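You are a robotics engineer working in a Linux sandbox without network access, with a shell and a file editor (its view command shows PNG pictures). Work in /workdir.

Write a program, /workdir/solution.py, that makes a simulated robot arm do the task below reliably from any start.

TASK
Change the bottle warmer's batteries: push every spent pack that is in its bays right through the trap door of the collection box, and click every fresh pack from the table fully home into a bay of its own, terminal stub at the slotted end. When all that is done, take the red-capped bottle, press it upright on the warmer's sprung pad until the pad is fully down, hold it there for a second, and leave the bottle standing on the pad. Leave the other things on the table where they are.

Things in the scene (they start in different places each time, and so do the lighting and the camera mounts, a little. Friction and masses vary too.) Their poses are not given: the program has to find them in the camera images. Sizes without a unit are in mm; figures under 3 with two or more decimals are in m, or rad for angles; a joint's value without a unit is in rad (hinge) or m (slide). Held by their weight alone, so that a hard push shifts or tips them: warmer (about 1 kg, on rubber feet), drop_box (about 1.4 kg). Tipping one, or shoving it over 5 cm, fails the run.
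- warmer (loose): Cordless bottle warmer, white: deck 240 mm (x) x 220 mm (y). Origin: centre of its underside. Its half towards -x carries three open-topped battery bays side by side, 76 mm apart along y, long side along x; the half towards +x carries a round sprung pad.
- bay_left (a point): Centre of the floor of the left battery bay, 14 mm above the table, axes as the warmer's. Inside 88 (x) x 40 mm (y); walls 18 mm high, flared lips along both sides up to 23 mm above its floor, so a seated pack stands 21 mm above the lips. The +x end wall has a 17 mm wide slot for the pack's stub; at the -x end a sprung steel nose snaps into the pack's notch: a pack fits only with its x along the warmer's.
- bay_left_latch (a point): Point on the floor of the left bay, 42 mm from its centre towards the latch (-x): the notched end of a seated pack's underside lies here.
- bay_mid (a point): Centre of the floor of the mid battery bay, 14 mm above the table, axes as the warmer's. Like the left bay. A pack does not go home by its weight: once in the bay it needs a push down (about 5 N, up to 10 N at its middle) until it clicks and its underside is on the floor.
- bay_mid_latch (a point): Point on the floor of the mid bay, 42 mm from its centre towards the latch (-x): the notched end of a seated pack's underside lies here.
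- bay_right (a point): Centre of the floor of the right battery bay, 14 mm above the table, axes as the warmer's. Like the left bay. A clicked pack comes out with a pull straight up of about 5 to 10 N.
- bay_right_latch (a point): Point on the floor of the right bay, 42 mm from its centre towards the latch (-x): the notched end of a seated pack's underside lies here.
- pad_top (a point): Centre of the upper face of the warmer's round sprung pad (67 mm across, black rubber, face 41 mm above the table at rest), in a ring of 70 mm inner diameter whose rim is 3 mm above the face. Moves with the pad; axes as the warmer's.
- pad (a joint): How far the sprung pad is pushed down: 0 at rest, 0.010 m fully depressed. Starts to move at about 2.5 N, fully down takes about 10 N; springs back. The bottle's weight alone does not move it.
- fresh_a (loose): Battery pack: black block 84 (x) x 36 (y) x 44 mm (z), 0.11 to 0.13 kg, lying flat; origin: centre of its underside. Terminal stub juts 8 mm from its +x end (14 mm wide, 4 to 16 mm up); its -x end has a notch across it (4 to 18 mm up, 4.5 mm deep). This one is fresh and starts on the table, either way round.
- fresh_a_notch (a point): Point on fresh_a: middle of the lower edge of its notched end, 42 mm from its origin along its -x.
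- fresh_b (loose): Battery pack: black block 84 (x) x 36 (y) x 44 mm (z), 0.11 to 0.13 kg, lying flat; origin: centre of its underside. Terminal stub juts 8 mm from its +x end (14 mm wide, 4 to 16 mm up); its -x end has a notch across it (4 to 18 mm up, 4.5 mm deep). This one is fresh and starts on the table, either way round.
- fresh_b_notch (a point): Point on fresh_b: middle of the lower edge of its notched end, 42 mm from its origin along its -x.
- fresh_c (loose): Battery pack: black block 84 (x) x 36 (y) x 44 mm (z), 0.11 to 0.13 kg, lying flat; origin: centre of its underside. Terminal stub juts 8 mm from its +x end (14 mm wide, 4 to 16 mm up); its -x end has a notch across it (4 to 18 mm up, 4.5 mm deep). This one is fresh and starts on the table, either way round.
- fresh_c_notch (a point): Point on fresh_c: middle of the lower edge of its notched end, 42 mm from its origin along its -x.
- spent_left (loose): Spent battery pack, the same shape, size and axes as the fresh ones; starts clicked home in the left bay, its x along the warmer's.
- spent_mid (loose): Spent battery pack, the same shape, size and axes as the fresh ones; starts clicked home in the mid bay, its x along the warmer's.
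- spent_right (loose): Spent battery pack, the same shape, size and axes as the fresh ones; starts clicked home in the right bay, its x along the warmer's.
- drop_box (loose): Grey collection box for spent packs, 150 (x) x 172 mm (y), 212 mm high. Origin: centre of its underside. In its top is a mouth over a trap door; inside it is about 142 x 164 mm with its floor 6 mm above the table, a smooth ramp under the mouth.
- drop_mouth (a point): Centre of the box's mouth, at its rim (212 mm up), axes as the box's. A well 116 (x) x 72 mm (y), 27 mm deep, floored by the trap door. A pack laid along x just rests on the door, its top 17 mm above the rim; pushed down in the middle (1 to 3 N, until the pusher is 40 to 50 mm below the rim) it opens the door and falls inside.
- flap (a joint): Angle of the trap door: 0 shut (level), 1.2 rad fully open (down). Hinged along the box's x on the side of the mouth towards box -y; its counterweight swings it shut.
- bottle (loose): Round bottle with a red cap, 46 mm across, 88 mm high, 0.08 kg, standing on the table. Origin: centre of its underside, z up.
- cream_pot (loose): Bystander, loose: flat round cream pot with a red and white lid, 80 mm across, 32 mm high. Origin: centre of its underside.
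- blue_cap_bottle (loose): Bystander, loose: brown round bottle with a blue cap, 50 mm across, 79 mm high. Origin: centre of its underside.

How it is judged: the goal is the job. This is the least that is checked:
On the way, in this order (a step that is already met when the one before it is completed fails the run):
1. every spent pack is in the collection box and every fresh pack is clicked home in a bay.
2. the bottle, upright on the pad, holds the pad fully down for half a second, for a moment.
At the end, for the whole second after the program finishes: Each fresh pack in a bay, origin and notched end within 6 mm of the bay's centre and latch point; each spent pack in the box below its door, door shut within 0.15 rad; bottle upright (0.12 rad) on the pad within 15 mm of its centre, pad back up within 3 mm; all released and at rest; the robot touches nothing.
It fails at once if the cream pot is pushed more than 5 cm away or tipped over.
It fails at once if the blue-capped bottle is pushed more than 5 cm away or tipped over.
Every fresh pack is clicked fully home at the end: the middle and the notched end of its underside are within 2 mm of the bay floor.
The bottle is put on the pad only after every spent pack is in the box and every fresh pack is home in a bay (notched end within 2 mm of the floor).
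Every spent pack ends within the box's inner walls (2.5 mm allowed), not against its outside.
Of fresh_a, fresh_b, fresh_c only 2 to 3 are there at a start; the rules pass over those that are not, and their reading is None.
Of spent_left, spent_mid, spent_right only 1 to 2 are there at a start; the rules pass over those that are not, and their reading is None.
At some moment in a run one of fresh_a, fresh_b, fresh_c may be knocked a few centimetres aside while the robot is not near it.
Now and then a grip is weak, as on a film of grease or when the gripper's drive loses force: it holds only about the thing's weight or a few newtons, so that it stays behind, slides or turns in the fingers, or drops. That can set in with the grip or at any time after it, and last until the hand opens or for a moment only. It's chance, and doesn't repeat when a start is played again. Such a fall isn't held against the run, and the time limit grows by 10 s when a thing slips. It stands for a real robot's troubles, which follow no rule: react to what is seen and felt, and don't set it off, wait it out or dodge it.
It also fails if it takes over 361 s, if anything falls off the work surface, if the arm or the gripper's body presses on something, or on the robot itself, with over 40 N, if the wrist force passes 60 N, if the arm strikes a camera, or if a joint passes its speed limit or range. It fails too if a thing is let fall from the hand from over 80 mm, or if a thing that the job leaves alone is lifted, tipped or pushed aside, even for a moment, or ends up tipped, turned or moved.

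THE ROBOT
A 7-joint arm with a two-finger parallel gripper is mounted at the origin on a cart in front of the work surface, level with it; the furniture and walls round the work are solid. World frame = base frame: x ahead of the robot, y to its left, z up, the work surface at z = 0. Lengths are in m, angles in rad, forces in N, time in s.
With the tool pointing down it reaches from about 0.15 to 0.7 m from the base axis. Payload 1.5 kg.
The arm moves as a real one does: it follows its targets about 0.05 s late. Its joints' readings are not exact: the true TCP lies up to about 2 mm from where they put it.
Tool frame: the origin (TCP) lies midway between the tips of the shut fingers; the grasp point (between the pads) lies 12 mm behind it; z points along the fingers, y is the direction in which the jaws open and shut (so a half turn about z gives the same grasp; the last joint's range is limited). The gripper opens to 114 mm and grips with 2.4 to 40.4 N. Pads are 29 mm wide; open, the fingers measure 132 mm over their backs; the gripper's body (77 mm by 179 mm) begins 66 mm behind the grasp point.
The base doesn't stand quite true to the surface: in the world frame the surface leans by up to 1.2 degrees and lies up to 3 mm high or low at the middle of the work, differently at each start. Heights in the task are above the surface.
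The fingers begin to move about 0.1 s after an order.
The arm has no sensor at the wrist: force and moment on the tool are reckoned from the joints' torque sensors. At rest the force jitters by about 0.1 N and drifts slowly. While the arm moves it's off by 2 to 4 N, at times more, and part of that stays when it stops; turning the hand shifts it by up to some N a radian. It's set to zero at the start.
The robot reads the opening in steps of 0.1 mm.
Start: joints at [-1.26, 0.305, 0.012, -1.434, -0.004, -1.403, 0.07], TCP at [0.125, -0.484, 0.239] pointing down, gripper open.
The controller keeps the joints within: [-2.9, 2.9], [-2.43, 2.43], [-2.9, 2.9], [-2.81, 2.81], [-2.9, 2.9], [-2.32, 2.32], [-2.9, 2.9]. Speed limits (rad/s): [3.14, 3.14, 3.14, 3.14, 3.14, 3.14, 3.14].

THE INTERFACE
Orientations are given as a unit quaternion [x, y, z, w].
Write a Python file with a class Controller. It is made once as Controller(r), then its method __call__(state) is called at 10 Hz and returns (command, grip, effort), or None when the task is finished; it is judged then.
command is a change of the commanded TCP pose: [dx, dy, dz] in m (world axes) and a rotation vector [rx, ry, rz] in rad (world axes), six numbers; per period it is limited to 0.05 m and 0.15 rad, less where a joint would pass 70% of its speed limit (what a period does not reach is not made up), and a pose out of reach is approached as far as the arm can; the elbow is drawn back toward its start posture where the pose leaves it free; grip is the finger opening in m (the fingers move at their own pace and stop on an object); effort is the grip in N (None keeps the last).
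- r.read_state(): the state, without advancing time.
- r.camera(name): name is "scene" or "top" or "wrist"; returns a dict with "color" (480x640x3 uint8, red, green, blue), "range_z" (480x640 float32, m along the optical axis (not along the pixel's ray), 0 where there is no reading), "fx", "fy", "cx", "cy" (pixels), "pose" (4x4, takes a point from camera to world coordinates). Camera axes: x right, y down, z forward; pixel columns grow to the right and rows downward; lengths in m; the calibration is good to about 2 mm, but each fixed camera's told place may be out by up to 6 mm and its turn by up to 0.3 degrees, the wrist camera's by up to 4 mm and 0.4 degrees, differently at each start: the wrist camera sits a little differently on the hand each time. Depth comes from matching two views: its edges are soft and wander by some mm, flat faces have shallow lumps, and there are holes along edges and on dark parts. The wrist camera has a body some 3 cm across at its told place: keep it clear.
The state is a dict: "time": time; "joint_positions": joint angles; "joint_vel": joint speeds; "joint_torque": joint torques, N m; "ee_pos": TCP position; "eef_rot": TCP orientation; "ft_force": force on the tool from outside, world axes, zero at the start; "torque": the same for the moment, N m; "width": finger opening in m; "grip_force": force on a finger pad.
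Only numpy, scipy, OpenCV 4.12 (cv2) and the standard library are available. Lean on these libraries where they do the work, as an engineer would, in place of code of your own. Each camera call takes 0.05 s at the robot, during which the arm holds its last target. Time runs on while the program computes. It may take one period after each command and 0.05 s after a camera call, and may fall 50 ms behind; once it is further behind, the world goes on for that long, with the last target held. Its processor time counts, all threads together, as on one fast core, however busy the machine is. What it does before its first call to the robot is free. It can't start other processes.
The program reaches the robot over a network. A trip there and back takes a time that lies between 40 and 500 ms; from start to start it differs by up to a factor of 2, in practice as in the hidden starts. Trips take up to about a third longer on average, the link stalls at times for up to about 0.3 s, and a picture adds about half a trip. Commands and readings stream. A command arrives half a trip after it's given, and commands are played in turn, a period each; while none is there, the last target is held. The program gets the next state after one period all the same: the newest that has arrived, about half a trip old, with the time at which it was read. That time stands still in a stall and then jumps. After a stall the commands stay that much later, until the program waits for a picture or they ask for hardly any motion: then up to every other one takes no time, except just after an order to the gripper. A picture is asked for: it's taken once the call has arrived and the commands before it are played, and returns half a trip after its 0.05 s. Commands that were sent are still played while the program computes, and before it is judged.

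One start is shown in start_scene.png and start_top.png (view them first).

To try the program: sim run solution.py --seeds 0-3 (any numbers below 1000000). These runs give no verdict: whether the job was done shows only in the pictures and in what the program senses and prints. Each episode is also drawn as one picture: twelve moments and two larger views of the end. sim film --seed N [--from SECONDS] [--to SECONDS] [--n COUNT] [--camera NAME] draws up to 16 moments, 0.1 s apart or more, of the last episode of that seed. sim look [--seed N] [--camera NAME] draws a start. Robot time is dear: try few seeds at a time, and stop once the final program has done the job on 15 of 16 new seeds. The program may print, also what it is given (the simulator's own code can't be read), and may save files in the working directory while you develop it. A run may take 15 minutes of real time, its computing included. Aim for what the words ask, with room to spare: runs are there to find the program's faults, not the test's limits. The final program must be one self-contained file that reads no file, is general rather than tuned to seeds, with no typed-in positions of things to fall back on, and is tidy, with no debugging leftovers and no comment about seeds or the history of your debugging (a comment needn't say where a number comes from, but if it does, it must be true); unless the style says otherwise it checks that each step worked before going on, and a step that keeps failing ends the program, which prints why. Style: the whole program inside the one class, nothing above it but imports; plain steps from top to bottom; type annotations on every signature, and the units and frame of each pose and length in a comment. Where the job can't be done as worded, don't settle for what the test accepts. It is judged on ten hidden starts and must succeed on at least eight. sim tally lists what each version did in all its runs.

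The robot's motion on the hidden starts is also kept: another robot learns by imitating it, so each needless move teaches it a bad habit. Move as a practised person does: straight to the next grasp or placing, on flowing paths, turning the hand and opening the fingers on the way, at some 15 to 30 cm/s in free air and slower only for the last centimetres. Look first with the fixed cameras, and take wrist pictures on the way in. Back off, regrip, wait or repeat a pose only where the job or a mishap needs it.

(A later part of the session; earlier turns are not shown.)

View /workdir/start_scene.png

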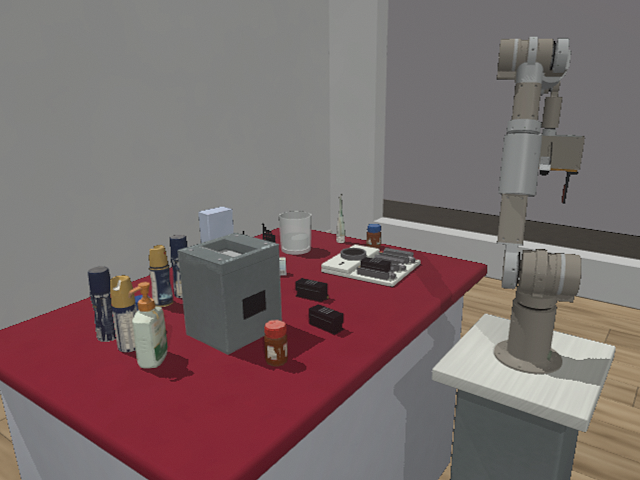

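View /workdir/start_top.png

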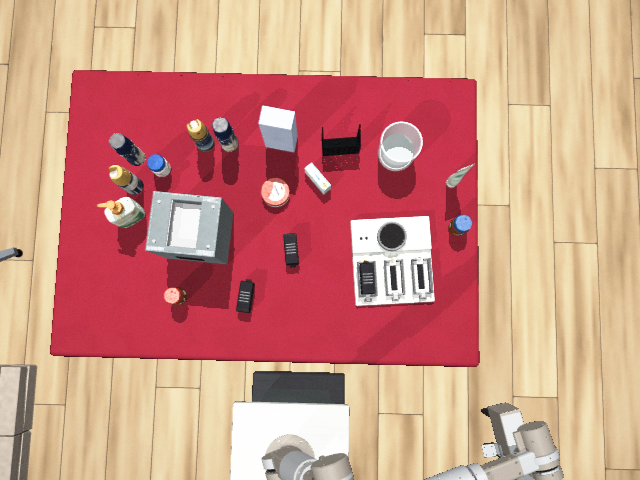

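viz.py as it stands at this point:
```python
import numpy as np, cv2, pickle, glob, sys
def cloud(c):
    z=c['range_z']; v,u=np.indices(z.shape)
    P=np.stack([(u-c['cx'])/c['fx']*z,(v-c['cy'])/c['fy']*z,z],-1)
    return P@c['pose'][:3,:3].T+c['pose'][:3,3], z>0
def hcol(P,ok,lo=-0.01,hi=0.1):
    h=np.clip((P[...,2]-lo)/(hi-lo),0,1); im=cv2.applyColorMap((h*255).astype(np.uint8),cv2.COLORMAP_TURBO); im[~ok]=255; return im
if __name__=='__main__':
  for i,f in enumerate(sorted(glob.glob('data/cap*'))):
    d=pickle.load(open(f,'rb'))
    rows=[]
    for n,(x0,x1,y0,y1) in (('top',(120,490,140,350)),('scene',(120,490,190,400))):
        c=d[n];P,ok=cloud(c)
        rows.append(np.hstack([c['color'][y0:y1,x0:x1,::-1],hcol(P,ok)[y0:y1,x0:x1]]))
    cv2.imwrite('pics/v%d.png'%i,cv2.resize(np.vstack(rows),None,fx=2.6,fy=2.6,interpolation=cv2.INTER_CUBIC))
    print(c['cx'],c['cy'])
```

```bash
cd /workdir; cat > v3.py <<'E'
from viz import *
from scipy.spatial.transform import Rotation as R
np.set_printoptions(precision=4,suppress=True,linewidth=200)
log,pics=pickle.load(open('data/survey.pkl','rb'))
for l in log: print('%.2f'%l['time'],(l['cmd']*1e3).round(1),((l['ee_pos']-l['cmd'])*1e3).round(1),l['ft_force'].round(1),'w%.1f g%.0f f%.1f'%(l['width']*1e3,l['g']*1e3,l['grip_force']), 'q7 %.2f'%l['joint_positions'][6])
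for n,p in pics.items():
    if n in('top','scene'):continue
    for lab,(pp,q) in (('st',(p['st']['ee_pos'],p['st']['eef_rot'])),):
        T=np.eye(4);T[:3,:3]=R.from_quat(q).as_matrix();T[:3,3]=pp
        X=np.linalg.inv(T)@p['pose']; print(n,lab,round(p['st']['time'],2),X[:3,3],R.from_matrix(X[:3,:3]).as_euler('xyz',degrees=True), (pp-p['cmd']))
print(p['fx'],pics['start']['cx'],pics['start']['cy'])
E
python3 v3.py
```

View /workdir/pics/film_3_0.png

```text
0.00 [ 129.6 -482.3  238.2] [-1.  -0.6  0. ] [0. 0. 0.] w114.2 g114 f0.0 q7 0.07
0.26 [ 132.6 -480.5  238. ] [-3.9 -2.4  0.2] [-0.5 -0.6 -0.8] w114.2 g114 f0.0 q7 0.07
0.36 [ 137.5 -477.5  237.8] [-8.8 -5.4  0.6] [-0.6 -1.1 -0.7] w114.2 g114 f0.0 q7 0.07
0.46 [ 144.2 -473.5  237.5] [-15.2  -9.3   1.8] [-2.  -1.3 -1.3] w114.0 g114 f0.0 q7 0.08
0.56 [ 152.5 -468.5  237.1] [-22.4 -13.9   2.9] [-1.9 -0.5 -1. ] w114.0 g114 f0.0 q7 0.09
0.66 [ 162.2 -462.6  236.6] [-25.8 -15.6   2.5] [-0.6  0.5 -0.2] w114.0 g114 f0.0 q7 0.11
0.76 [ 173.3 -455.9  236.1] [-29.7 -17.2   2.3] [-1.7 -0.6 -1.5] w114.0 g114 f0.0 q7 0.14
0.86 [ 185.7 -448.5  235.5] [-32.8 -18.8   2.2] [-0.1 -1.5 -0.8] w114.0 g114 f0.0 q7 0.17
0.96 [ 199.1 -440.4  234.9] [-35.6 -20.6   2.3] [-0.4  0.6 -1.7] w114.0 g114 f0.0 q7 0.21
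1.06 [ 213.5 -431.7  234.2] [-38.3 -22.2   2.5] [-0.9 -0.  -0.3] w114.0 g114 f0.0 q7 0.25
1.16 [ 228.7 -422.5  233.5] [-40.6 -23.6   2.6] [-1.2 -0.5  0.6] w114.0 g114 f0.0 q7 0.30
1.26 [ 244.7 -412.9  232.8] [-42.7 -24.8   2.7] [-0.   0.   0.5] w114.0 g114 f0.0 q7 0.35
1.36 [ 261.2 -403.   232. ] [-44.4 -25.7   2.8] [-1.1  0.8 -0.6] w114.0 g114 f0.0 q7 0.40
1.46 [ 278.2 -392.7  231.2] [-45.8 -26.5   2.9] [ 0.5 -0.7 -0.6] w114.0 g114 f0.0 q7 0.46
1.56 [ 295.5 -382.3  230.4] [-46.8 -27.2   3. ] [-1.2  0.3 -0.7] w114.0 g114 f0.0 q7 0.52
1.66 [ 313.  -371.8  229.5] [-47.5 -27.5   3.2] [-1.1  1.4 -1.9] w114.0 g114 f0.0 q7 0.59
1.76 [ 330.6 -361.2  228.7] [-48.  -27.2   4. ] [-0.3  0.5 -1.8] w114.0 g114 f0.0 q7 0.65
1.86 [ 348.1 -350.6  227.9] [-48.6 -25.7   4.2] [-0.1  0.3 -0.4] w114.0 g114 f0.0 q7 0.72
1.96 [ 365.4 -340.2  227.1] [-47.8 -24.3   3.8] [ 0.3  0.6 -0.8] w114.0 g114 f0.0 q7 0.78
2.06 [ 382.3 -330.   226.3] [-47.7 -24.4   3.9] [-1.  -0.9 -1.6] w114.0 g114 f0.0 q7 0.85
2.16 [ 398.9 -320.   225.5] [-46.8 -23.8   3.9] [ 1.   0.1 -1.3] w114.0 g114 f0.0 q7 0.91
2.26 [ 414.8 -310.4  224.7] [-45.7 -23.1   3.9] [-0.7 -0.2 -0.8] w114.0 g114 f0.0 q7 0.97
2.36 [ 430.  -301.2  224. ] [-44.2 -22.1   3.8] [-0.7 -0.1 -1.6] w114.0 g114 f0.0 q7 1.03
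2.46 [ 444.4 -292.5  223.3] [-42.4 -21.    3.8] [ 0.4 -0.1 -1.2] w114.0 g114 f0.0 q7 1.08
2.56 [ 457.9 -284.4  222.7] [-40.3 -19.6   3.7] [ 1.  -0.1 -0.8] w114.0 g114 f0.0 q7 1.14
2.66 [ 470.2 -277.   222.1] [-37.8 -18.1   3.6] [-0.6 -0.2 -0.7] w114.0 g114 f0.0 q7 1.18
2.76 [ 481.3 -270.3  221.6] [-35.  -16.3   3.5] [ 1.6  0.  -1.1] w114.0 g114 f0.0 q7 1.23
2.86 [ 491.1 -264.4  221.1] [-31.9 -14.3   3.4] [-0.4  0.3 -0.7] w114.0 g114 f0.0 q7 1.27
2.96 [ 499.3 -259.4  220.7] [-28.3 -12.2   3.2] [ 0.4 -0.6 -0.4] w114.0 g114 f0.0 q7 1.31
3.06 [ 506.  -255.4  220.4] [-24.4  -9.9   3.1] [ 3.   0.1 -1.4] w114.0 g114 f0.0 q7 1.34
3.16 [ 510.9 -252.5  220.2] [-19.9  -7.8   2.8] [ 1.  -0.4 -1. ] w114.0 g114 f0.0 q7 1.36
3.26 [ 514.  -250.6  220. ] [-14.8  -6.1   2. ] [ 0.8  0.5 -0.6] w114.0 g114 f0.0 q7 1.38
3.36 [ 515. -250.  220.] [-9.  -3.8  1.2] [-0.7 -1.6 -0.7] w114.0 g114 f0.0 q7 1.40
3.46 [ 515. -250.  220.] [-4.7 -1.3  0.6] [-0.4  1.2  0.6] w114.0 g114 f0.0 q7 1.41
3.77 [ 515. -250.  220.] [-3.4 -1.4  0.3] [ 0.5 -0.3 -1.7] w114.0 g114 f0.0 q7 1.42
3.87 [ 515. -250.  220.] [-3.5 -1.4  0.4] [ 0.1 -0.8 -1.1] w114.0 g114 f0.0 q7 1.42
3.97 [ 515.  -250.   211.7] [-3.6 -1.5  8.6] [ 0.  -0.3 -1. ] w114.0 g114 f0.0 q7 1.42
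4.28 [ 515.  -250.   191.8] [-3.5 -1.3 28.4] [ 0.8  0.4 -0.9] w114.0 g114 f0.0 q7 1.41
4.38 [ 515.  -250.   168.2] [-3.4 -1.6 50.1] [ 0.5 -0.   0.7] w114.0 g114 f0.0 q7 1.41
4.47 [ 515.  -250.   148.3] [-1.9 -2.1 56. ] [0.9 0.  0.3] w114.0 g114 f0.0 q7 1.41
4.58 [ 515. -250.  140.] [-1.6 -2.  41.8] [ 0.9  0.  -1. ] w114.0 g114 f0.0 q7 1.41
4.67 [ 515. -250.  127.] [-2.2 -1.6 32.2] [1.  0.9 0.3] w114.0 g114 f0.0 q7 1.41
4.99 [ 515. -250.  103.] [-3.3 -1.3 37.5] [ 0.2 -0.5 -1.3] w114.0 g114 f0.0 q7 1.41
5.09 [ 515. -250.   90.] [-2.1 -2.1 45.3] [ 0.4 -0.4  0.1] w114.0 g114 f0.0 q7 1.41
5.19 [ 514.6 -248.1   90.3] [-1. -4. 28.] [ 1.4 -1.4  2.2] w114.0 g114 f0.0 q7 1.41
5.50 [ 513.3 -242.8   91.1] [-0.8 -8.7 -1.9] [ 1.3 -0.4 -2. ] w114.0 g114 f0.0 q7 1.41
5.60 [ 511.4 -234.4   92.4] [  0.9 -16.7  -3.2] [ 0.5  0.2 -0.8] w114.0 g114 f0.0 q7 1.41
5.70 [ 508.8 -223.3   94.2] [  1.7 -25.3  -5.6] [ 1.7 -1.1 -2.2] w114.0 g114 f0.0 q7 1.41
5.80 [ 505.6 -209.8   96.2] [  1.3 -33.2  -6.6] [-0.2 -0.8 -1.4] w114.0 g114 f0.0 q7 1.42
5.90 [ 502.  -194.5   98.6] [  4.6 -37.6  -6.7] [-0.1 -2.6 -0.4] w114.0 g114 f0.0 q7 1.42
6.00 [ 498.1 -177.6  101.3] [  5.9 -41.2  -6.6] [ 1.7  0.2 -2.3] w114.0 g114 f0.0 q7 1.44
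6.10 [ 493.9 -159.5  104.1] [  6.9 -44.3  -6.7] [ 0.6  0.3 -0.6] w114.0 g114 f0.0 q7 1.45
6.20 [ 489.5 -140.7  107. ] [  7.6 -46.6  -6.8] [ 2.2 -0.7 -1. ] w114.0 g114 f0.0 q7 1.46
6.30 [ 485.  -121.5  110. ] [  8.1 -48.   -6.9] [ 0.  -0.1 -0.6] w114.0 g114 f0.0 q7 1.48
6.40 [ 480.5 -102.3  113. ] [  8.3 -48.1  -6.9] [ 0.6 -0.7 -0.3] w114.0 g114 f0.0 q7 1.50
6.50 [476.1 -83.5 115.9] [  7.9 -48.7  -6.8] [-0.2 -1.6 -0.8] w114.0 g114 f0.0 q7 1.53
6.60 [471.9 -65.4 118.7] [  7.5 -47.6  -6.5] [ 1.  -1.9 -0.5] w114.0 g114 f0.0 q7 1.55
6.70 [468.  -48.5 121.4] [  7.  -45.4  -6.2] [ 1.8  0.2 -1. ] w114.0 g114 f0.0 q7 1.58
6.80 [464.4 -33.2 123.8] [  6.1 -42.2  -5.6] [-0.3  0.5 -1.7] w114.0 g114 f0.0 q7 1.60
6.90 [461.2 -19.7 125.8] [  5.2 -38.1  -4.9] [ 0.7 -1.1  2.1] w114.0 g114 f0.0 q7 1.63
7.00 [458.6  -8.6 127.6] [  3.8 -33.   -4.1] [ 0.2 -0.5 -1.6] w114.0 g114 f0.0 q7 1.65
7.10 [456.7  -0.2 128.9] [  2.3 -26.9  -3.3] [-0.1  0.6 -0.3] w114.0 g114 f0.0 q7 1.67
7.20 [455.4   5.1 129.7] [  0.7 -20.   -2.4] [ 1.2  1.6 -1. ] w114.0 g114 f0.0 q7 1.69
7.30 [455.   7. 130.] [ -1.1 -12.2  -1.3] [ 0.8 -2.2 -1.4] w114.0 g114 f0.0 q7 1.71
7.40 [455.    7.  121.4] [-2.8 -5.3  8.3] [ 0.9 -0.8 -0.7] w114.0 g114 f0.0 q7 1.72
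7.71 [455.    7.  102.5] [-3.6 -0.9 27.8] [ 1.7  1.2 -1.1] w114.0 g114 f0.0 q7 1.73
7.81 [455.    7.   83.6] [-3.  -1.3 44.7] [ 1.1 -0.4  0.5] w114.0 g114 f0.0 q7 1.73
7.91 [455.   7.  75.] [-2.8 -1.4 41.1] [ 1.9  0.4 -0.1] w114.0 g114 f0.0 q7 1.73
8.01 [455.   7.  75.] [-3.4 -1.1 21.7] [ 0.5  0.6 -0.3] w114.0 g0 f0.0 q7 1.73
8.32 [455.   7.  75.] [-2.8 -1.1  1.2] [-0.3 -1.   1.3] w114.0 g0 f0.0 q7 1.73
8.43 [455.   7.  75.] [-2.5 -1.3  0.7] [-0.4 -0.4  0.5] w114.0 g0 f0.0 q7 1.73
8.53 [455.   7.  75.] [-3.3 -1.4  0.2] [ 0.6 -0.3 -0.4] w107.0 g0 f0.0 q7 1.72
8.62 [455.   7.  75.] [-4.1 -1.4 -0.2] [ 0.2 -0.5 -1. ] w96.3 g0 f0.0 q7 1.72
8.72 [455.   7.  75.] [-4.7 -1.3 -0.5] [ 0.3 -0.  -0.3] w85.0 g0 f0.0 q7 1.72
8.82 [455.   7.  75.] [-4.3 -1.3 -0.3] [ 0.4  0.5 -0.6] w73.7 g0 f0.0 q7 1.72
8.93 [455.   7.  75.] [-3.9 -1.2 -0.1] [ 0.5  0.3 -0.2] w62.4 g0 f0.0 q7 1.72
9.03 [455.   7.  75.] [-3.7 -1.2  0.1] [-0.6 -0.7 -0.4] w51.1 g0 f0.0 q7 1.72
9.12 [455.   7.  75.] [-3.6 -1.2  0.2] [-0.7 -0.7 -0.4] w39.8 g0 f0.0 q7 1.72
9.22 [455.   7.  75.] [-3.6 -1.2  0.2] [-0.7 -0.8 -0. ] w28.6 g0 f0.0 q7 1.71
9.32 [455.   7.  75.] [-3.5 -1.2  0.2] [-0.5 -0.6  0.2] w17.2 g0 f0.0 q7 1.71
9.43 [455.   7.  75.] [-3.5 -1.2  0.3] [-0.5 -0.6 -0.1] w5.9 g0 f0.0 q7 1.71
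9.53 [455.   7.  75.] [-3.5 -1.2  0.3] [-0.3 -0.7 -0.2] w0.7 g0 f0.0 q7 1.71
9.62 [455.   7.  75.] [-3.5 -1.2  0.3] [-0.4 -0.7 -0.1] w0.4 g0 f0.0 q7 1.71
9.72 [455.    7.   71.6] [-3.5 -1.2  3.6] [-0.4 -0.9 -0.1] w0.4 g0 f0.0 q7 1.71
10.03 [455.    7.   65.4] [-3.5 -1.2  9.9] [-0.7 -1.2  0.1] w0.4 g0 f0.0 q7 1.71
10.13 [455.   7.  62.] [-3.4 -1.2 12.2] [1.7 0.5 0.2] w0.4 g0 f0.0 q7 1.71
10.23 [455.   7.  62.] [-1.9 -1.1  8.1] [ 0.9 -0.6  0. ] w0.4 g0 f0.0 q7 1.71
10.33 [455.   7.  62.] [-1.2 -0.9  2.6] [0.6 0.4 0.3] w0.4 g0 f0.0 q7 1.70
10.43 [455.   7.  62.] [-2.8 -1.1  0.5] [ 0.8  0.5 -1.1] w0.4 g0 f0.0 q7 1.70
10.53 [455.   7.  62.] [-3.2 -1.2  0.5] [ 0.5  1.3 -0.9] w0.4 g0 f0.0 q7 1.70
10.63 [455.   7.  62.] [-3.3 -1.2  0.5] [ 0.9  1.1 -0.4] w0.4 g0 f0.0 q7 1.70
10.73 [455.    7.   61.5] [-3.4 -1.2  1.1] [ 0.8  1.1 -0.1] w0.4 g0 f0.0 q7 1.70
10.83 [455.   7.  61.] [-3.5 -1.2  1.4] [0.6 1.  0.4] w0.4 g0 f0.0 q7 1.70
10.93 [455.    7.   60.5] [-3.5 -1.2  1.6] [ 0.3  1.1 -0.7] w0.4 g0 f0.0 q7 1.70
11.03 [455.   7.  60.] [-3.4 -1.2  1.6] [ 0.8  0.7 -1.1] w0.4 g0 f0.0 q7 1.70
11.13 [455.    7.   59.5] [-3.4 -1.2  1.6] [-0.2 -0.2 -0.9] w0.4 g0 f0.0 q7 1.70
11.23 [455.   7.  59.] [-3.4 -1.2  1.5] [-0.3 -0.2 -1.5] w0.4 g0 f0.0 q7 1.70
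11.33 [455.    7.   58.5] [-3.5 -1.2  1.5] [-1.  -0.4 -1.7] w0.4 g0 f0.0 q7 1.70
11.43 [455.   7.  58.] [-3.5 -1.2  1.5] [-0.3  0.2 -1.5] w0.4 g0 f0.0 q7 1.70
11.53 [455.    7.   57.5] [-3.5 -1.2  1.5] [-0.1  0.5 -0.6] w0.4 g0 f0.0 q7 1.70
11.63 [455.   7.  57.] [-3.5 -1.2  1.5] [-0.2  0.4 -0.3] w0.4 g0 f0.0 q7 1.69
11.73 [455.    7.   56.5] [-3.5 -1.2  1.5] [ 1.1 -0.  -0.4] w0.4 g0 f0.0 q7 1.69
11.83 [455.   7.  56.] [-3.5 -1.2  1.5] [ 1.2  0.1 -1. ] w0.4 g0 f0.0 q7 1.69
11.93 [455.    7.   55.5] [-3.5 -1.2  1.5] [ 2.2  0.5 -0.6] w0.4 g0 f0.0 q7 1.69
12.03 [455.   7.  55.] [-3.5 -1.2  1.5] [ 1.5 -0.4 -1.4] w0.4 g0 f0.0 q7 1.69
12.13 [455.    7.   54.5] [-3.5 -1.2  1.5] [ 1.2 -0.  -0.6] w0.4 g0 f0.0 q7 1.69
12.23 [455.   7.  54.] [-3.5 -1.2  1.5] [ 0.9  0.2 -0.6] w0.4 g0 f0.0 q7 1.69
12.33 [455.    7.   53.5] [-3.5 -1.2  1.5] [0.  1.2 0.1] w0.4 g0 f0.0 q7 1.69
12.43 [455.   7.  53.] [-3.5 -1.2  1.5] [ 0.1  0.8 -0.5] w0.4 g0 f0.0 q7 1.69
12.53 [455.    7.   52.5] [-3.5 -1.2  1.5] [ 1.1  0.8 -0.4] w0.4 g0 f0.0 q7 1.69
12.63 [455.   7.  52.] [-3.5 -1.2  1.5] [ 0.7  0.7 -0.2] w0.4 g0 f0.0 q7 1.69
12.73 [455.    7.   51.5] [-3.5 -1.2  1.5] [ 0.8  0.8 -0.2] w0.4 g0 f0.0 q7 1.69
12.83 [455.   7.  51.] [-3.5 -1.2  1.5] [1.9 0.7 0. ] w0.4 g0 f0.0 q7 1.69
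12.93 [455.    7.   50.5] [-3.5 -1.2  1.5] [ 1.2 -0.2  0.2] w0.4 g0 f0.0 q7 1.69
13.03 [455.   7.  50.] [-3.5 -1.2  1.5] [ 1.5 -0.4  0.1] w0.4 g0 f0.0 q7 1.69
13.13 [455.    7.   49.5] [-3.5 -1.2  1.5] [ 1.2 -0.1  0.4] w0.4 g0 f0.0 q7 1.69
13.23 [455.   7.  49.] [-3.5 -1.2  1.5] [ 1.  -0.4  0.2] w0.4 g0 f0.0 q7 1.69
13.33 [455.    7.   48.5] [-3.5 -1.2  1.5] [-0.9 -0.9  0.1] w0.4 g0 f0.0 q7 1.69
13.43 [455.   7.  48.] [-3.5 -1.2  1.5] [-1.2  0.2  0. ] w0.4 g0 f0.0 q7 1.69
13.53 [455.    7.   47.5] [-3.5 -1.2  1.5] [-1.1  1.   0.1] w0.4 g0 f0.0 q7 1.69
13.63 [455.   7.  47.] [-3.5 -1.2  1.5] [-0.1 -1.2 -0.5] w0.4 g0 f0.0 q7 1.69
13.73 [455.    7.   46.5] [-3.5 -1.2  1.5] [ 1.  -0.5 -0.7] w0.4 g0 f0.0 q7 1.68
13.83 [455.   7.  46.] [-3.5 -1.2  2. ] [ 0.8 -0.3  2. ] w0.4 g0 f1.2 q7 1.68
13.93 [455.    7.   45.5] [-3.5 -1.2  2.4] [0.4 0.2 4.8] w0.4 g0 f2.5 q7 1.68
14.03 [455.   7.  45.] [-3.5 -1.2  2.9] [-0.2  1.   7.6] w0.4 g0 f3.9 q7 1.68
14.13 [455.    7.   44.5] [-3.5 -1.2  3.3] [-0.9  1.   9.7] w0.4 g0 f4.9 q7 1.68
14.23 [455.    7.   44.5] [-3.5 -1.2  3.3] [-1.7  1.  11.9] w0.4 g0 f5.9 q7 1.68
14.33 [455.    7.   44.5] [-3.5 -1.2  3.3] [-2.2  1.  13.8] w0.4 g0 f6.9 q7 1.68
14.43 [455.    7.   44.5] [-3.5 -1.2  3.3] [-2.3  0.8 14.3] w0.4 g0 f7.2 q7 1.68
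14.53 [455.    7.   44.5] [-3.5 -1.2  3.3] [-2.3  0.8 14.2] w0.4 g0 f7.0 q7 1.68
14.63 [455.    7.   44.5] [-3.5 -1.2  3.3] [-2.2  0.7 13.7] w0.4 g0 f6.9 q7 1.68
14.73 [455.    7.   44.5] [-3.5 -1.2  3.3] [-2.2  0.8 13.3] w0.4 g0 f6.8 q7 1.68
14.83 [455.    7.   44.5] [-3.5 -1.2  3.3] [-2.1  0.7 13.3] w0.4 g0 f6.8 q7 1.68
14.93 [455.    7.   44.5] [-3.5 -1.2  3.3] [-2.   0.8 14. ] w0.4 g0 f7.2 q7 1.68
15.03 [455.    7.   52.4] [-3.5 -1.2 -4.6] [-2.   0.8 14.2] w0.4 g0 f7.2 q7 1.68
15.13 [455.    7.   67.1] [ -3.5  -1.2 -19.3] [-2.1  0.7 14.4] w0.4 g0 f7.2 q7 1.68
15.23 [455.   7.  75.] [ -3.5  -1.2 -27. ] [ 0.9 -0.2  1.8] w0.4 g0 f0.9 q7 1.68
15.33 [455.   7.  75.] [ -8.8  -1.2 -20.5] [-0.3  0.5 -1.9] w0.4 g114 f0.0 q7 1.68
15.43 [455.   7.  75.] [-6.5 -1.3 -8.4] [ 0.4 -1.2 -1.6] w0.4 g114 f0.0 q7 1.68
15.53 [455.   7.  75.] [-4.3 -1.1 -2.3] [ 0.7 -1.1 -1.4] w0.4 g114 f0.0 q7 1.68
15.63 [455.   7.  75.] [-4.9 -1.1 -2. ] [ 2.1 -0.2 -1.5] w6.6 g114 f0.0 q7 1.68
15.73 [455.   7.  75.] [-4.4 -1.2 -1.2] [ 2.5  0.3 -0.9] w17.2 g114 f0.0 q7 1.68
15.83 [455.   7.  75.] [-3.9 -1.2 -0.6] [-0.2  0.1 -1.4] w28.6 g114 f0.0 q7 1.68
15.93 [455.   7.  75.] [-3.7 -1.2 -0.2] [-0.2  1.8 -1.5] w39.8 g114 f0.0 q7 1.68
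16.03 [455.   7.  75.] [-3.6 -1.2  0.1] [ 0.2  1.3 -1.1] w51.1 g114 f0.0 q7 1.68
16.13 [455.   7.  75.] [-3.5 -1.2  0.2] [-0.3  1.4 -1.1] w62.4 g114 f0.0 q7 1.68
16.23 [455.   7.  75.] [-3.5 -1.2  0.3] [-0.1  1.3 -0.9] w73.7 g114 f0.0 q7 1.68
16.33 [455.   7.  75.] [-3.5 -1.2  0.3] [-0.5  1.2 -0.7] w85.0 g114 f0.0 q7 1.68
16.43 [455.   7.  75.] [-3.5 -1.2  0.3] [-0.4  1.1 -1. ] w96.3 g114 f0.0 q7 1.68
16.53 [455.    7.   63.3] [-3.5 -1.3 12. ] [-0.1  1.2 -1.1] w107.6 g114 f0.0 q7 1.68
16.63 [455.    7.   41.7] [-3.5 -1.3 33.7] [-0.2  1.4 -1.2] w113.2 g114 f0.0 q7 1.68
16.73 [455.   7.  30.] [-2.3 -1.4 43.5] [0.2 0.3 1.9] w113.9 g114 f0.0 q7 1.68
16.83 [455.   7.  30.] [ 2.  -0.9 28.6] [1.2 0.6 1.6] w114.0 g60 f0.0 q7 1.68
16.93 [455.   7.  30.] [-1.5 -1.  10.3] [-0.1 -0.6 -1.7] w114.0 g60 f0.0 q7 1.68
17.03 [455.   7.  30.] [-2.2 -1.3  3. ] [0.3 0.2 1.2] w114.0 g60 f0.0 q7 1.68
17.13 [455.   7.  30.] [-1.9 -1.   2.8] [0.3 0.3 1.2] w107.8 g60 f0.0 q7 1.68
17.23 [455.   7.  30.] [-2.3 -1.   2.1] [ 0.2 -0.2  0.2] w97.2 g60 f0.0 q7 1.68
17.33 [455.   7.  30.] [-3.4 -1.1  1.4] [-0.2 -1.  -0.7] w86.0 g60 f0.1 q7 1.68
17.43 [455.   7.  30.] [-3.4 -1.1  1.2] [ 0.5 -1.5  2.6] w83.8 g60 f30.0 q7 1.68
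17.53 [455.   7.  30.] [-3.4 -1.1  1.2] [-0.2 -1.9  3.8] w83.8 g60 f30.0 q7 1.68
17.63 [455.   7.  30.] [-3.4 -1.1  1.2] [-0.7 -1.8  4.8] w83.8 g60 f30.0 q7 1.68
17.73 [455.   7.  30.] [-3.4 -1.1  1.2] [-0.8 -1.8  4.9] w83.8 g60 f30.0 q7 1.68
17.83 [455.    7.   36.7] [-3.4 -1.1 -5.5] [-0.9 -1.7  5.1] w83.8 g60 f30.0 q7 1.68
17.93 [455.    7.   53.3] [ -3.4  -1.1 -22.2] [-0.8 -1.8  5.2] w83.8 g60 f30.0 q7 1.68
18.03 [455.   7.  75.] [ -3.4  -1.  -43.8] [ 1.2 -2.  -1.3] w83.8 g60 f30.0 q7 1.68
18.13 [455.    7.   96.7] [ -8.4  -0.9 -57.7] [ 1.1  0.4 -3.8] w83.8 g60 f30.0 q7 1.68
18.23 [455.    7.  113.3] [ -7.5  -1.  -55.8] [-0.4 -0.5 -1.9] w83.8 g60 f30.0 q7 1.68
18.33 [455.   7. 120.] [ -5.2  -1.  -40.2] [ 1.4 -0.1 -3. ] w83.8 g60 f30.0 q7 1.68
18.43 [455.5   4.9 119.9] [ -5.7   1.  -20.3] [ 0.8 -0.7  0.2] w83.9 g60 f10.3 q7 1.68
18.74 [457.   -0.9 119.7] [-7.2  6.7 -2. ] [-1.1  0.4 -3.5] w83.8 g60 f30.0 q7 1.68
18.84 [459.4 -10.2 119.3] [-8.7 15.7 -0.7] [ 0.3  0.1 -2.6] w83.8 g60 f30.0 q7 1.68
18.94 [462.5 -22.4 118.9] [-10.3  25.2   0.9] [ 0.7  0.6 -3.1] w83.8 g60 f30.0 q7 1.67
19.04 [466.3 -37.  118.3] [-11.8  31.9   3.3] [ 1.6 -0.5 -1.6] w83.8 g60 f30.0 q7 1.66
19.14 [470.6 -53.7 117.6] [-13.6  37.6   3.7] [-0.1  0.6 -1.9] w83.8 g60 f30.0 q7 1.64
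19.24 [475.3 -71.9 116.9] [-14.7  42.1   3.4] [-0.7  1.  -1.4] w83.8 g60 f30.0 q7 1.62
19.34 [480.2 -91.3 116.2] [-15.6  45.5   3. ] [-0.1  0.4 -3.2] w83.8 g60 f30.0 q7 1.59
19.44 [ 485.4 -111.4  115.4] [-16.4  47.9   2.9] [ 0.8 -0.3 -2.4] w83.8 g60 f30.0 q7 1.56
19.54 [ 490.6 -131.6  114.6] [-16.8  49.3   2.9] [ 1.4  1.3 -1.8] w83.8 g60 f30.0 q7 1.53
19.64 [ 495.8 -151.7  113.8] [-16.9  49.6   2.8] [ 0.1  0.9 -1.3] w83.8 g60 f30.0 q7 1.51
19.74 [ 500.7 -171.1  113.1] [-16.7  48.7   2.8] [ 0.1  0.6 -2.3] w83.8 g60 f30.0 q7 1.48
19.84 [ 505.4 -189.3  112.4] [-16.2  46.7   2.7] [-0.2  0.9 -1.9] w83.8 g60 f30.0 q7 1.45
19.94 [ 509.7 -206.   111.7] [-15.5  43.4   2.6] [ 0.3  0.7 -1.4] w83.8 g60 f30.0 q7 1.43
20.04 [ 513.5 -220.6  111.1] [-14.7  38.3   2.5] [ 0.3  1.7 -1. ] w83.8 g60 f30.0 q7 1.41
20.14 [ 516.6 -232.8  110.7] [-13.6  31.8   2.3] [ 1.3  1.1 -2.7] w83.8 g60 f30.0 q7 1.39
20.24 [ 519.  -242.1  110.3] [-11.8  24.4   2. ] [ 1.2 -0.  -2.9] w83.8 g60 f30.0 q7 1.38
20.34 [ 520.5 -247.9  110.1] [-9.8 15.9  1.6] [ 0.3 -1.4 -1.8] w83.8 g60 f30.0 q7 1.36
20.44 [ 521. -250.  110.] [-7.8  8.1  1. ] [ 1.6 -0.3 -1.8] w83.8 g60 f30.0 q7 1.36
20.54 [ 521.  -250.   103.5] [-5.3  1.9  7.1] [ 1.5  0.1 -2. ] w83.8 g60 f30.0 q7 1.35
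20.86 [ 521.  -250.    91.5] [-3.  -0.2 18.8] [ 0.6 -0.9 -1.4] w83.8 g60 f30.0 q7 1.35
20.96 [ 521. -250.   85.] [-1.9  1.8 23.8] [1.9 0.8 0.8] w83.8 g60 f30.0 q7 1.35
21.06 [ 520.8 -248.3   86.9] [ 0.3 -1.9 12.8] [-0.  -0.7 -1.1] w83.8 g60 f30.0 q7 1.35
21.36 [ 520.1 -243.6   92.1] [-2.3 -7.4 -7.3] [ 0.6  0.6 -0.4] w83.8 g60 f30.0 q7 1.35
21.46 [ 519.1 -236.2  100.2] [ -1.1 -14.9 -15.7] [ 0.4  1.4 -2.4] w83.8 g60 f30.0 q7 1.35
21.56 [ 517.7 -226.6  110.8] [ -1.3 -22.  -24.4] [ 1.7 -1.  -5. ] w83.8 g60 f30.0 q7 1.36
21.66 [ 516.1 -215.2  123.3] [ -2.4 -29.2 -29.4] [ 0.9  0.7 -3.7] w83.8 g60 f30.0 q7 1.37
21.76 [ 514.4 -202.5  137.2] [ -0.4 -33.6 -33.5] [ 1.7 -0.4 -2.1] w83.8 g60 f30.0 q7 1.38
21.86 [ 512.5 -189.   152.1] [  0.7 -35.2 -36. ] [ 0.2 -2.5 -2.7] w83.8 g60 f30.0 q7 1.39
21.96 [ 510.5 -175.   167.5] [  1.4 -35.9 -37.5] [-0.   0.5 -3.4] w83.8 g60 f30.0 q7 1.40
22.06 [ 508.5 -161.   182.9] [  2.1 -35.4 -38.2] [ 1.  -1.2 -2.3] w83.8 g60 f30.0 q7 1.41
22.16 [ 506.6 -147.5  197.8] [  2.1 -33.3 -38.4] [ 0.8 -0.8 -2.4] w83.8 g60 f30.0 q7 1.43
22.26 [ 504.9 -134.8  211.7] [ -0.5 -32.6 -38.1] [ 0.7 -1.1 -2. ] w83.8 g60 f30.0 q7 1.45
22.36 [ 503.3 -123.4  224.2] [ -1.8 -29.9 -35.7] [ 0.3  1.3 -0.9] w83.8 g60 f30.0 q7 1.46
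22.46 [ 501.9 -113.8  234.8] [ -2.3 -26.5 -31.6] [ 0.7 -0.2 -1.6] w83.8 g60 f30.0 q7 1.48
22.56 [ 500.9 -106.4  242.9] [ -2.4 -22.1 -26.1] [ 1.5 -1.5 -2.7] w83.8 g60 f30.0 q7 1.50
22.66 [ 500.2 -101.7  248.1] [ -2.4 -16.9 -19.1] [ 0.4 -0.8 -1.3] w83.8 g60 f30.0 q7 1.51
22.76 [ 500. -100.  250.] [ -2.8 -10.5 -11.2] [ 0.3  0.9 -0.2] w83.8 g60 f30.0 q7 1.52
22.86 [500.5 -98.5 250.3] [-4.1 -6.2 -4.6] [ 0.7  0.6 -2. ] w83.8 g60 f30.0 q7 1.53
22.96 [502.  -94.1 251.2] [-6.  -7.4 -1.7] [ 1.2 -1.1 -1.6] w83.8 g60 f30.0 q7 1.53
23.06 [504.3 -87.1 252.6] [ -8.3 -13.7  -2.2] [ 0.4 -2.3 -1.4] w83.8 g60 f30.0 q7 1.54
23.16 [507.4 -77.8 254.4] [-10.5 -21.1  -3.3] [ 0.1 -0.1 -2.9] w83.8 g60 f30.0 q7 1.54
23.26 [511.2 -66.4 256.7] [-12.7 -28.9  -4. ] [-0.4 -0.2 -2. ] w83.8 g60 f30.0 q7 1.55
23.36 [515.6 -53.1 259.4] [-14.1 -32.8  -4.1] [-0.3 -0.9 -2.4] w83.8 g60 f30.0 q7 1.57
23.46 [520.6 -38.3 262.3] [-15.2 -36.   -4.3] [ 0.9  0.3 -0.5] w83.8 g60 f30.0 q7 1.59
23.56 [525.9 -22.2 265.6] [-16.4 -39.2  -5.6] [ 1.4 -0.6 -2.5] w83.8 g60 f30.0 q7 1.61
23.66 [531.6  -5.1 269. ] [-17.3 -42.1  -6.9] [ 0.9 -1.3 -2.3] w83.8 g60 f30.0 q7 1.64
23.76 [537.6  12.8 272.6] [-18.1 -44.4  -7.9] [ 0.7 -0.4 -0.9] w83.8 g60 f30.0 q7 1.67
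23.86 [543.8  31.3 276.3] [-18.6 -46.1  -8.5] [-0.3 -1.6 -2.1] w83.8 g60 f30.0 q7 1.70
23.96 [550.  50. 280.] [-19.  -46.9  -8.9] [ 0.6 -0.2 -3.4] w83.8 g60 f30.0 q7 1.73
24.06 [556.2  68.7 283.7] [-19.2 -46.6  -9. ] [-0.4 -1.4 -2.7] w83.8 g60 f30.0 q7 1.76
24.16 [562.4  87.2 287.4] [-19.2 -45.6  -9. ] [ 0.5 -0.9 -1.2] w83.8 g60 f30.0 q7 1.79
24.26 [568.4 105.1 291. ] [-18.9 -45.   -8.8] [ 0.3 -0.2 -2.2] w83.8 g60 f30.0 q7 1.82
24.36 [574.1 122.2 294.4] [-18.4 -43.4  -8.6] [ 0.6  0.3 -0.8] w83.8 g60 f30.0 q7 1.85
24.46 [579.4 138.3 297.7] [-17.7 -41.2  -8.2] [-0.4  0.6 -3.1] w83.8 g60 f30.0 q7 1.88
24.56 [584.4 153.1 300.6] [-16.8 -38.3  -7.6] [ 0.5  0.6 -1.3] w83.8 g60 f30.0 q7 1.90
24.66 [588.8 166.4 303.3] [-15.4 -34.6  -7. ] [ 0.2  0.6 -1.2] w83.8 g60 f30.0 q7 1.92
24.76 [592.6 177.8 305.6] [-13.6 -30.2  -6.2] [ 0.2  0.7 -2.3] w83.8 g60 f30.0 q7 1.95
24.86 [595.7 187.1 307.4] [-11.8 -25.1  -5.3] [-0.1  0.4 -1.9] w83.8 g60 f30.0 q7 1.96
24.96 [598.  194.1 308.8] [-10.  -19.6  -4.3] [ 0.6 -0.4 -2.2] w83.8 g60 f30.0 q7 1.98
25.06 [599.5 198.5 309.7] [ -8.1 -13.4  -3.1] [-0.3 -0.1 -1.8] w83.8 g60 f30.0 q7 1.99
25.16 [600. 200. 310.] [-5.9 -6.5 -1.8] [ 0.   0.4 -1.8] w83.8 g60 f30.0 q7 2.00
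25.26 [602.8 205.  308.9] [-7.3 -6.2  0.4] [ 0.2 -0.3 -1.8] w83.8 g60 f30.0 q7 2.01
25.57 [609.9 217.8 306. ] [-13.8 -17.    4.2] [-0.1 -0.5 -1.2] w83.8 g60 f30.0 q7 2.01
25.67 [619.7 235.4 302.1] [-23.4 -35.1   8.4] [-1.  -1.3 -0.9] w83.8 g60 f30.0 q7 2.01
25.77 [630.3 254.6 297.9] [-26.3 -50.1  11.3] [-0.5 -0.5 -0.1] w83.8 g60 f30.0 q7 2.02
25.87 [640.1 272.2 294. ] [-26.6 -54.7  12. ] [ 1.1 -1.1 -1.1] w83.8 g60 f30.0 q7 2.04
25.97 [647.2 285.  291.1] [-23.5 -44.4  10.2] [-0.1 -1.1 -0.4] w83.8 g60 f30.0 q7 2.05
26.07 [650. 290. 290.] [-16.  -27.    7.4] [ 0.5  1.9 -0.4] w83.8 g60 f30.0 q7 2.06
26.17 [650. 290. 290.] [ -8.3 -11.6   3. ] [ 0.6  1.6 -2. ] w83.8 g60 f30.0 q7 2.06
start st 0.16 [ 0.0766  0.016  -0.1634] [-15.7682   0.0193  89.9436] [0.0001 0.     0.    ]
w22a st 3.67 [ 0.0762  0.0161 -0.1634] [-15.8152  -0.0308  89.8503] [-0.0031 -0.0012  0.0003]
w22 st 4.17 [ 0.0767  0.0161 -0.1634] [-15.7618   0.0205  89.971 ] [-0.0035 -0.0013  0.0003]
w14 st 4.89 [ 0.0766  0.0158 -0.1674] [-15.77    -0.0052  89.9426] [-0.0034 -0.0012  0.0006]
w09 st 5.4 [ 0.0767  0.0154 -0.1702] [-15.7228  -0.2552  89.942 ] [-0.0047 -0.0004 -0.0008]
p13 st 7.61 [ 0.0768  0.0159 -0.1633] [-15.8048   0.045   89.9161] [-0.0035 -0.0003  0.0003]
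p07 st 8.22 [ 0.0765  0.0161 -0.1678] [-15.8069  -0.0641  89.947 ] [-0.0043 -0.0012  0.0014]
shut st 9.93 [ 0.0766  0.0161 -0.1634] [-15.7658   0.0223  89.9502] [-0.0035 -0.0012  0.0003]
held st 18.64 [ 0.0766  0.0154 -0.1593] [-15.8001  -0.1505  89.9275] [-0.0053 -0.0013 -0.0028]
over11 st 20.76 [ 0.0767  0.0167 -0.1635] [-15.7188   0.0014  90.0042] [-0.0034 -0.0014  0.0003]
over08 st 21.26 [ 0.0759  0.0151 -0.1673] [-15.751   -0.162   89.8585] [-0.0039 -0.0001 -0.0002]
box1 st 25.47 [ 0.0767  0.0163 -0.1631] [-15.7961  -0.0117  89.9196] [-0.0034  0.0008  0.0002]
box2 st 26.38 [ 0.0777  0.0169 -0.1647] [-15.6992   0.0853  89.8191] [-0.0058 -0.0015 -0.0066]
526.330384980069 320.52227417462115 243.39007958677274
```

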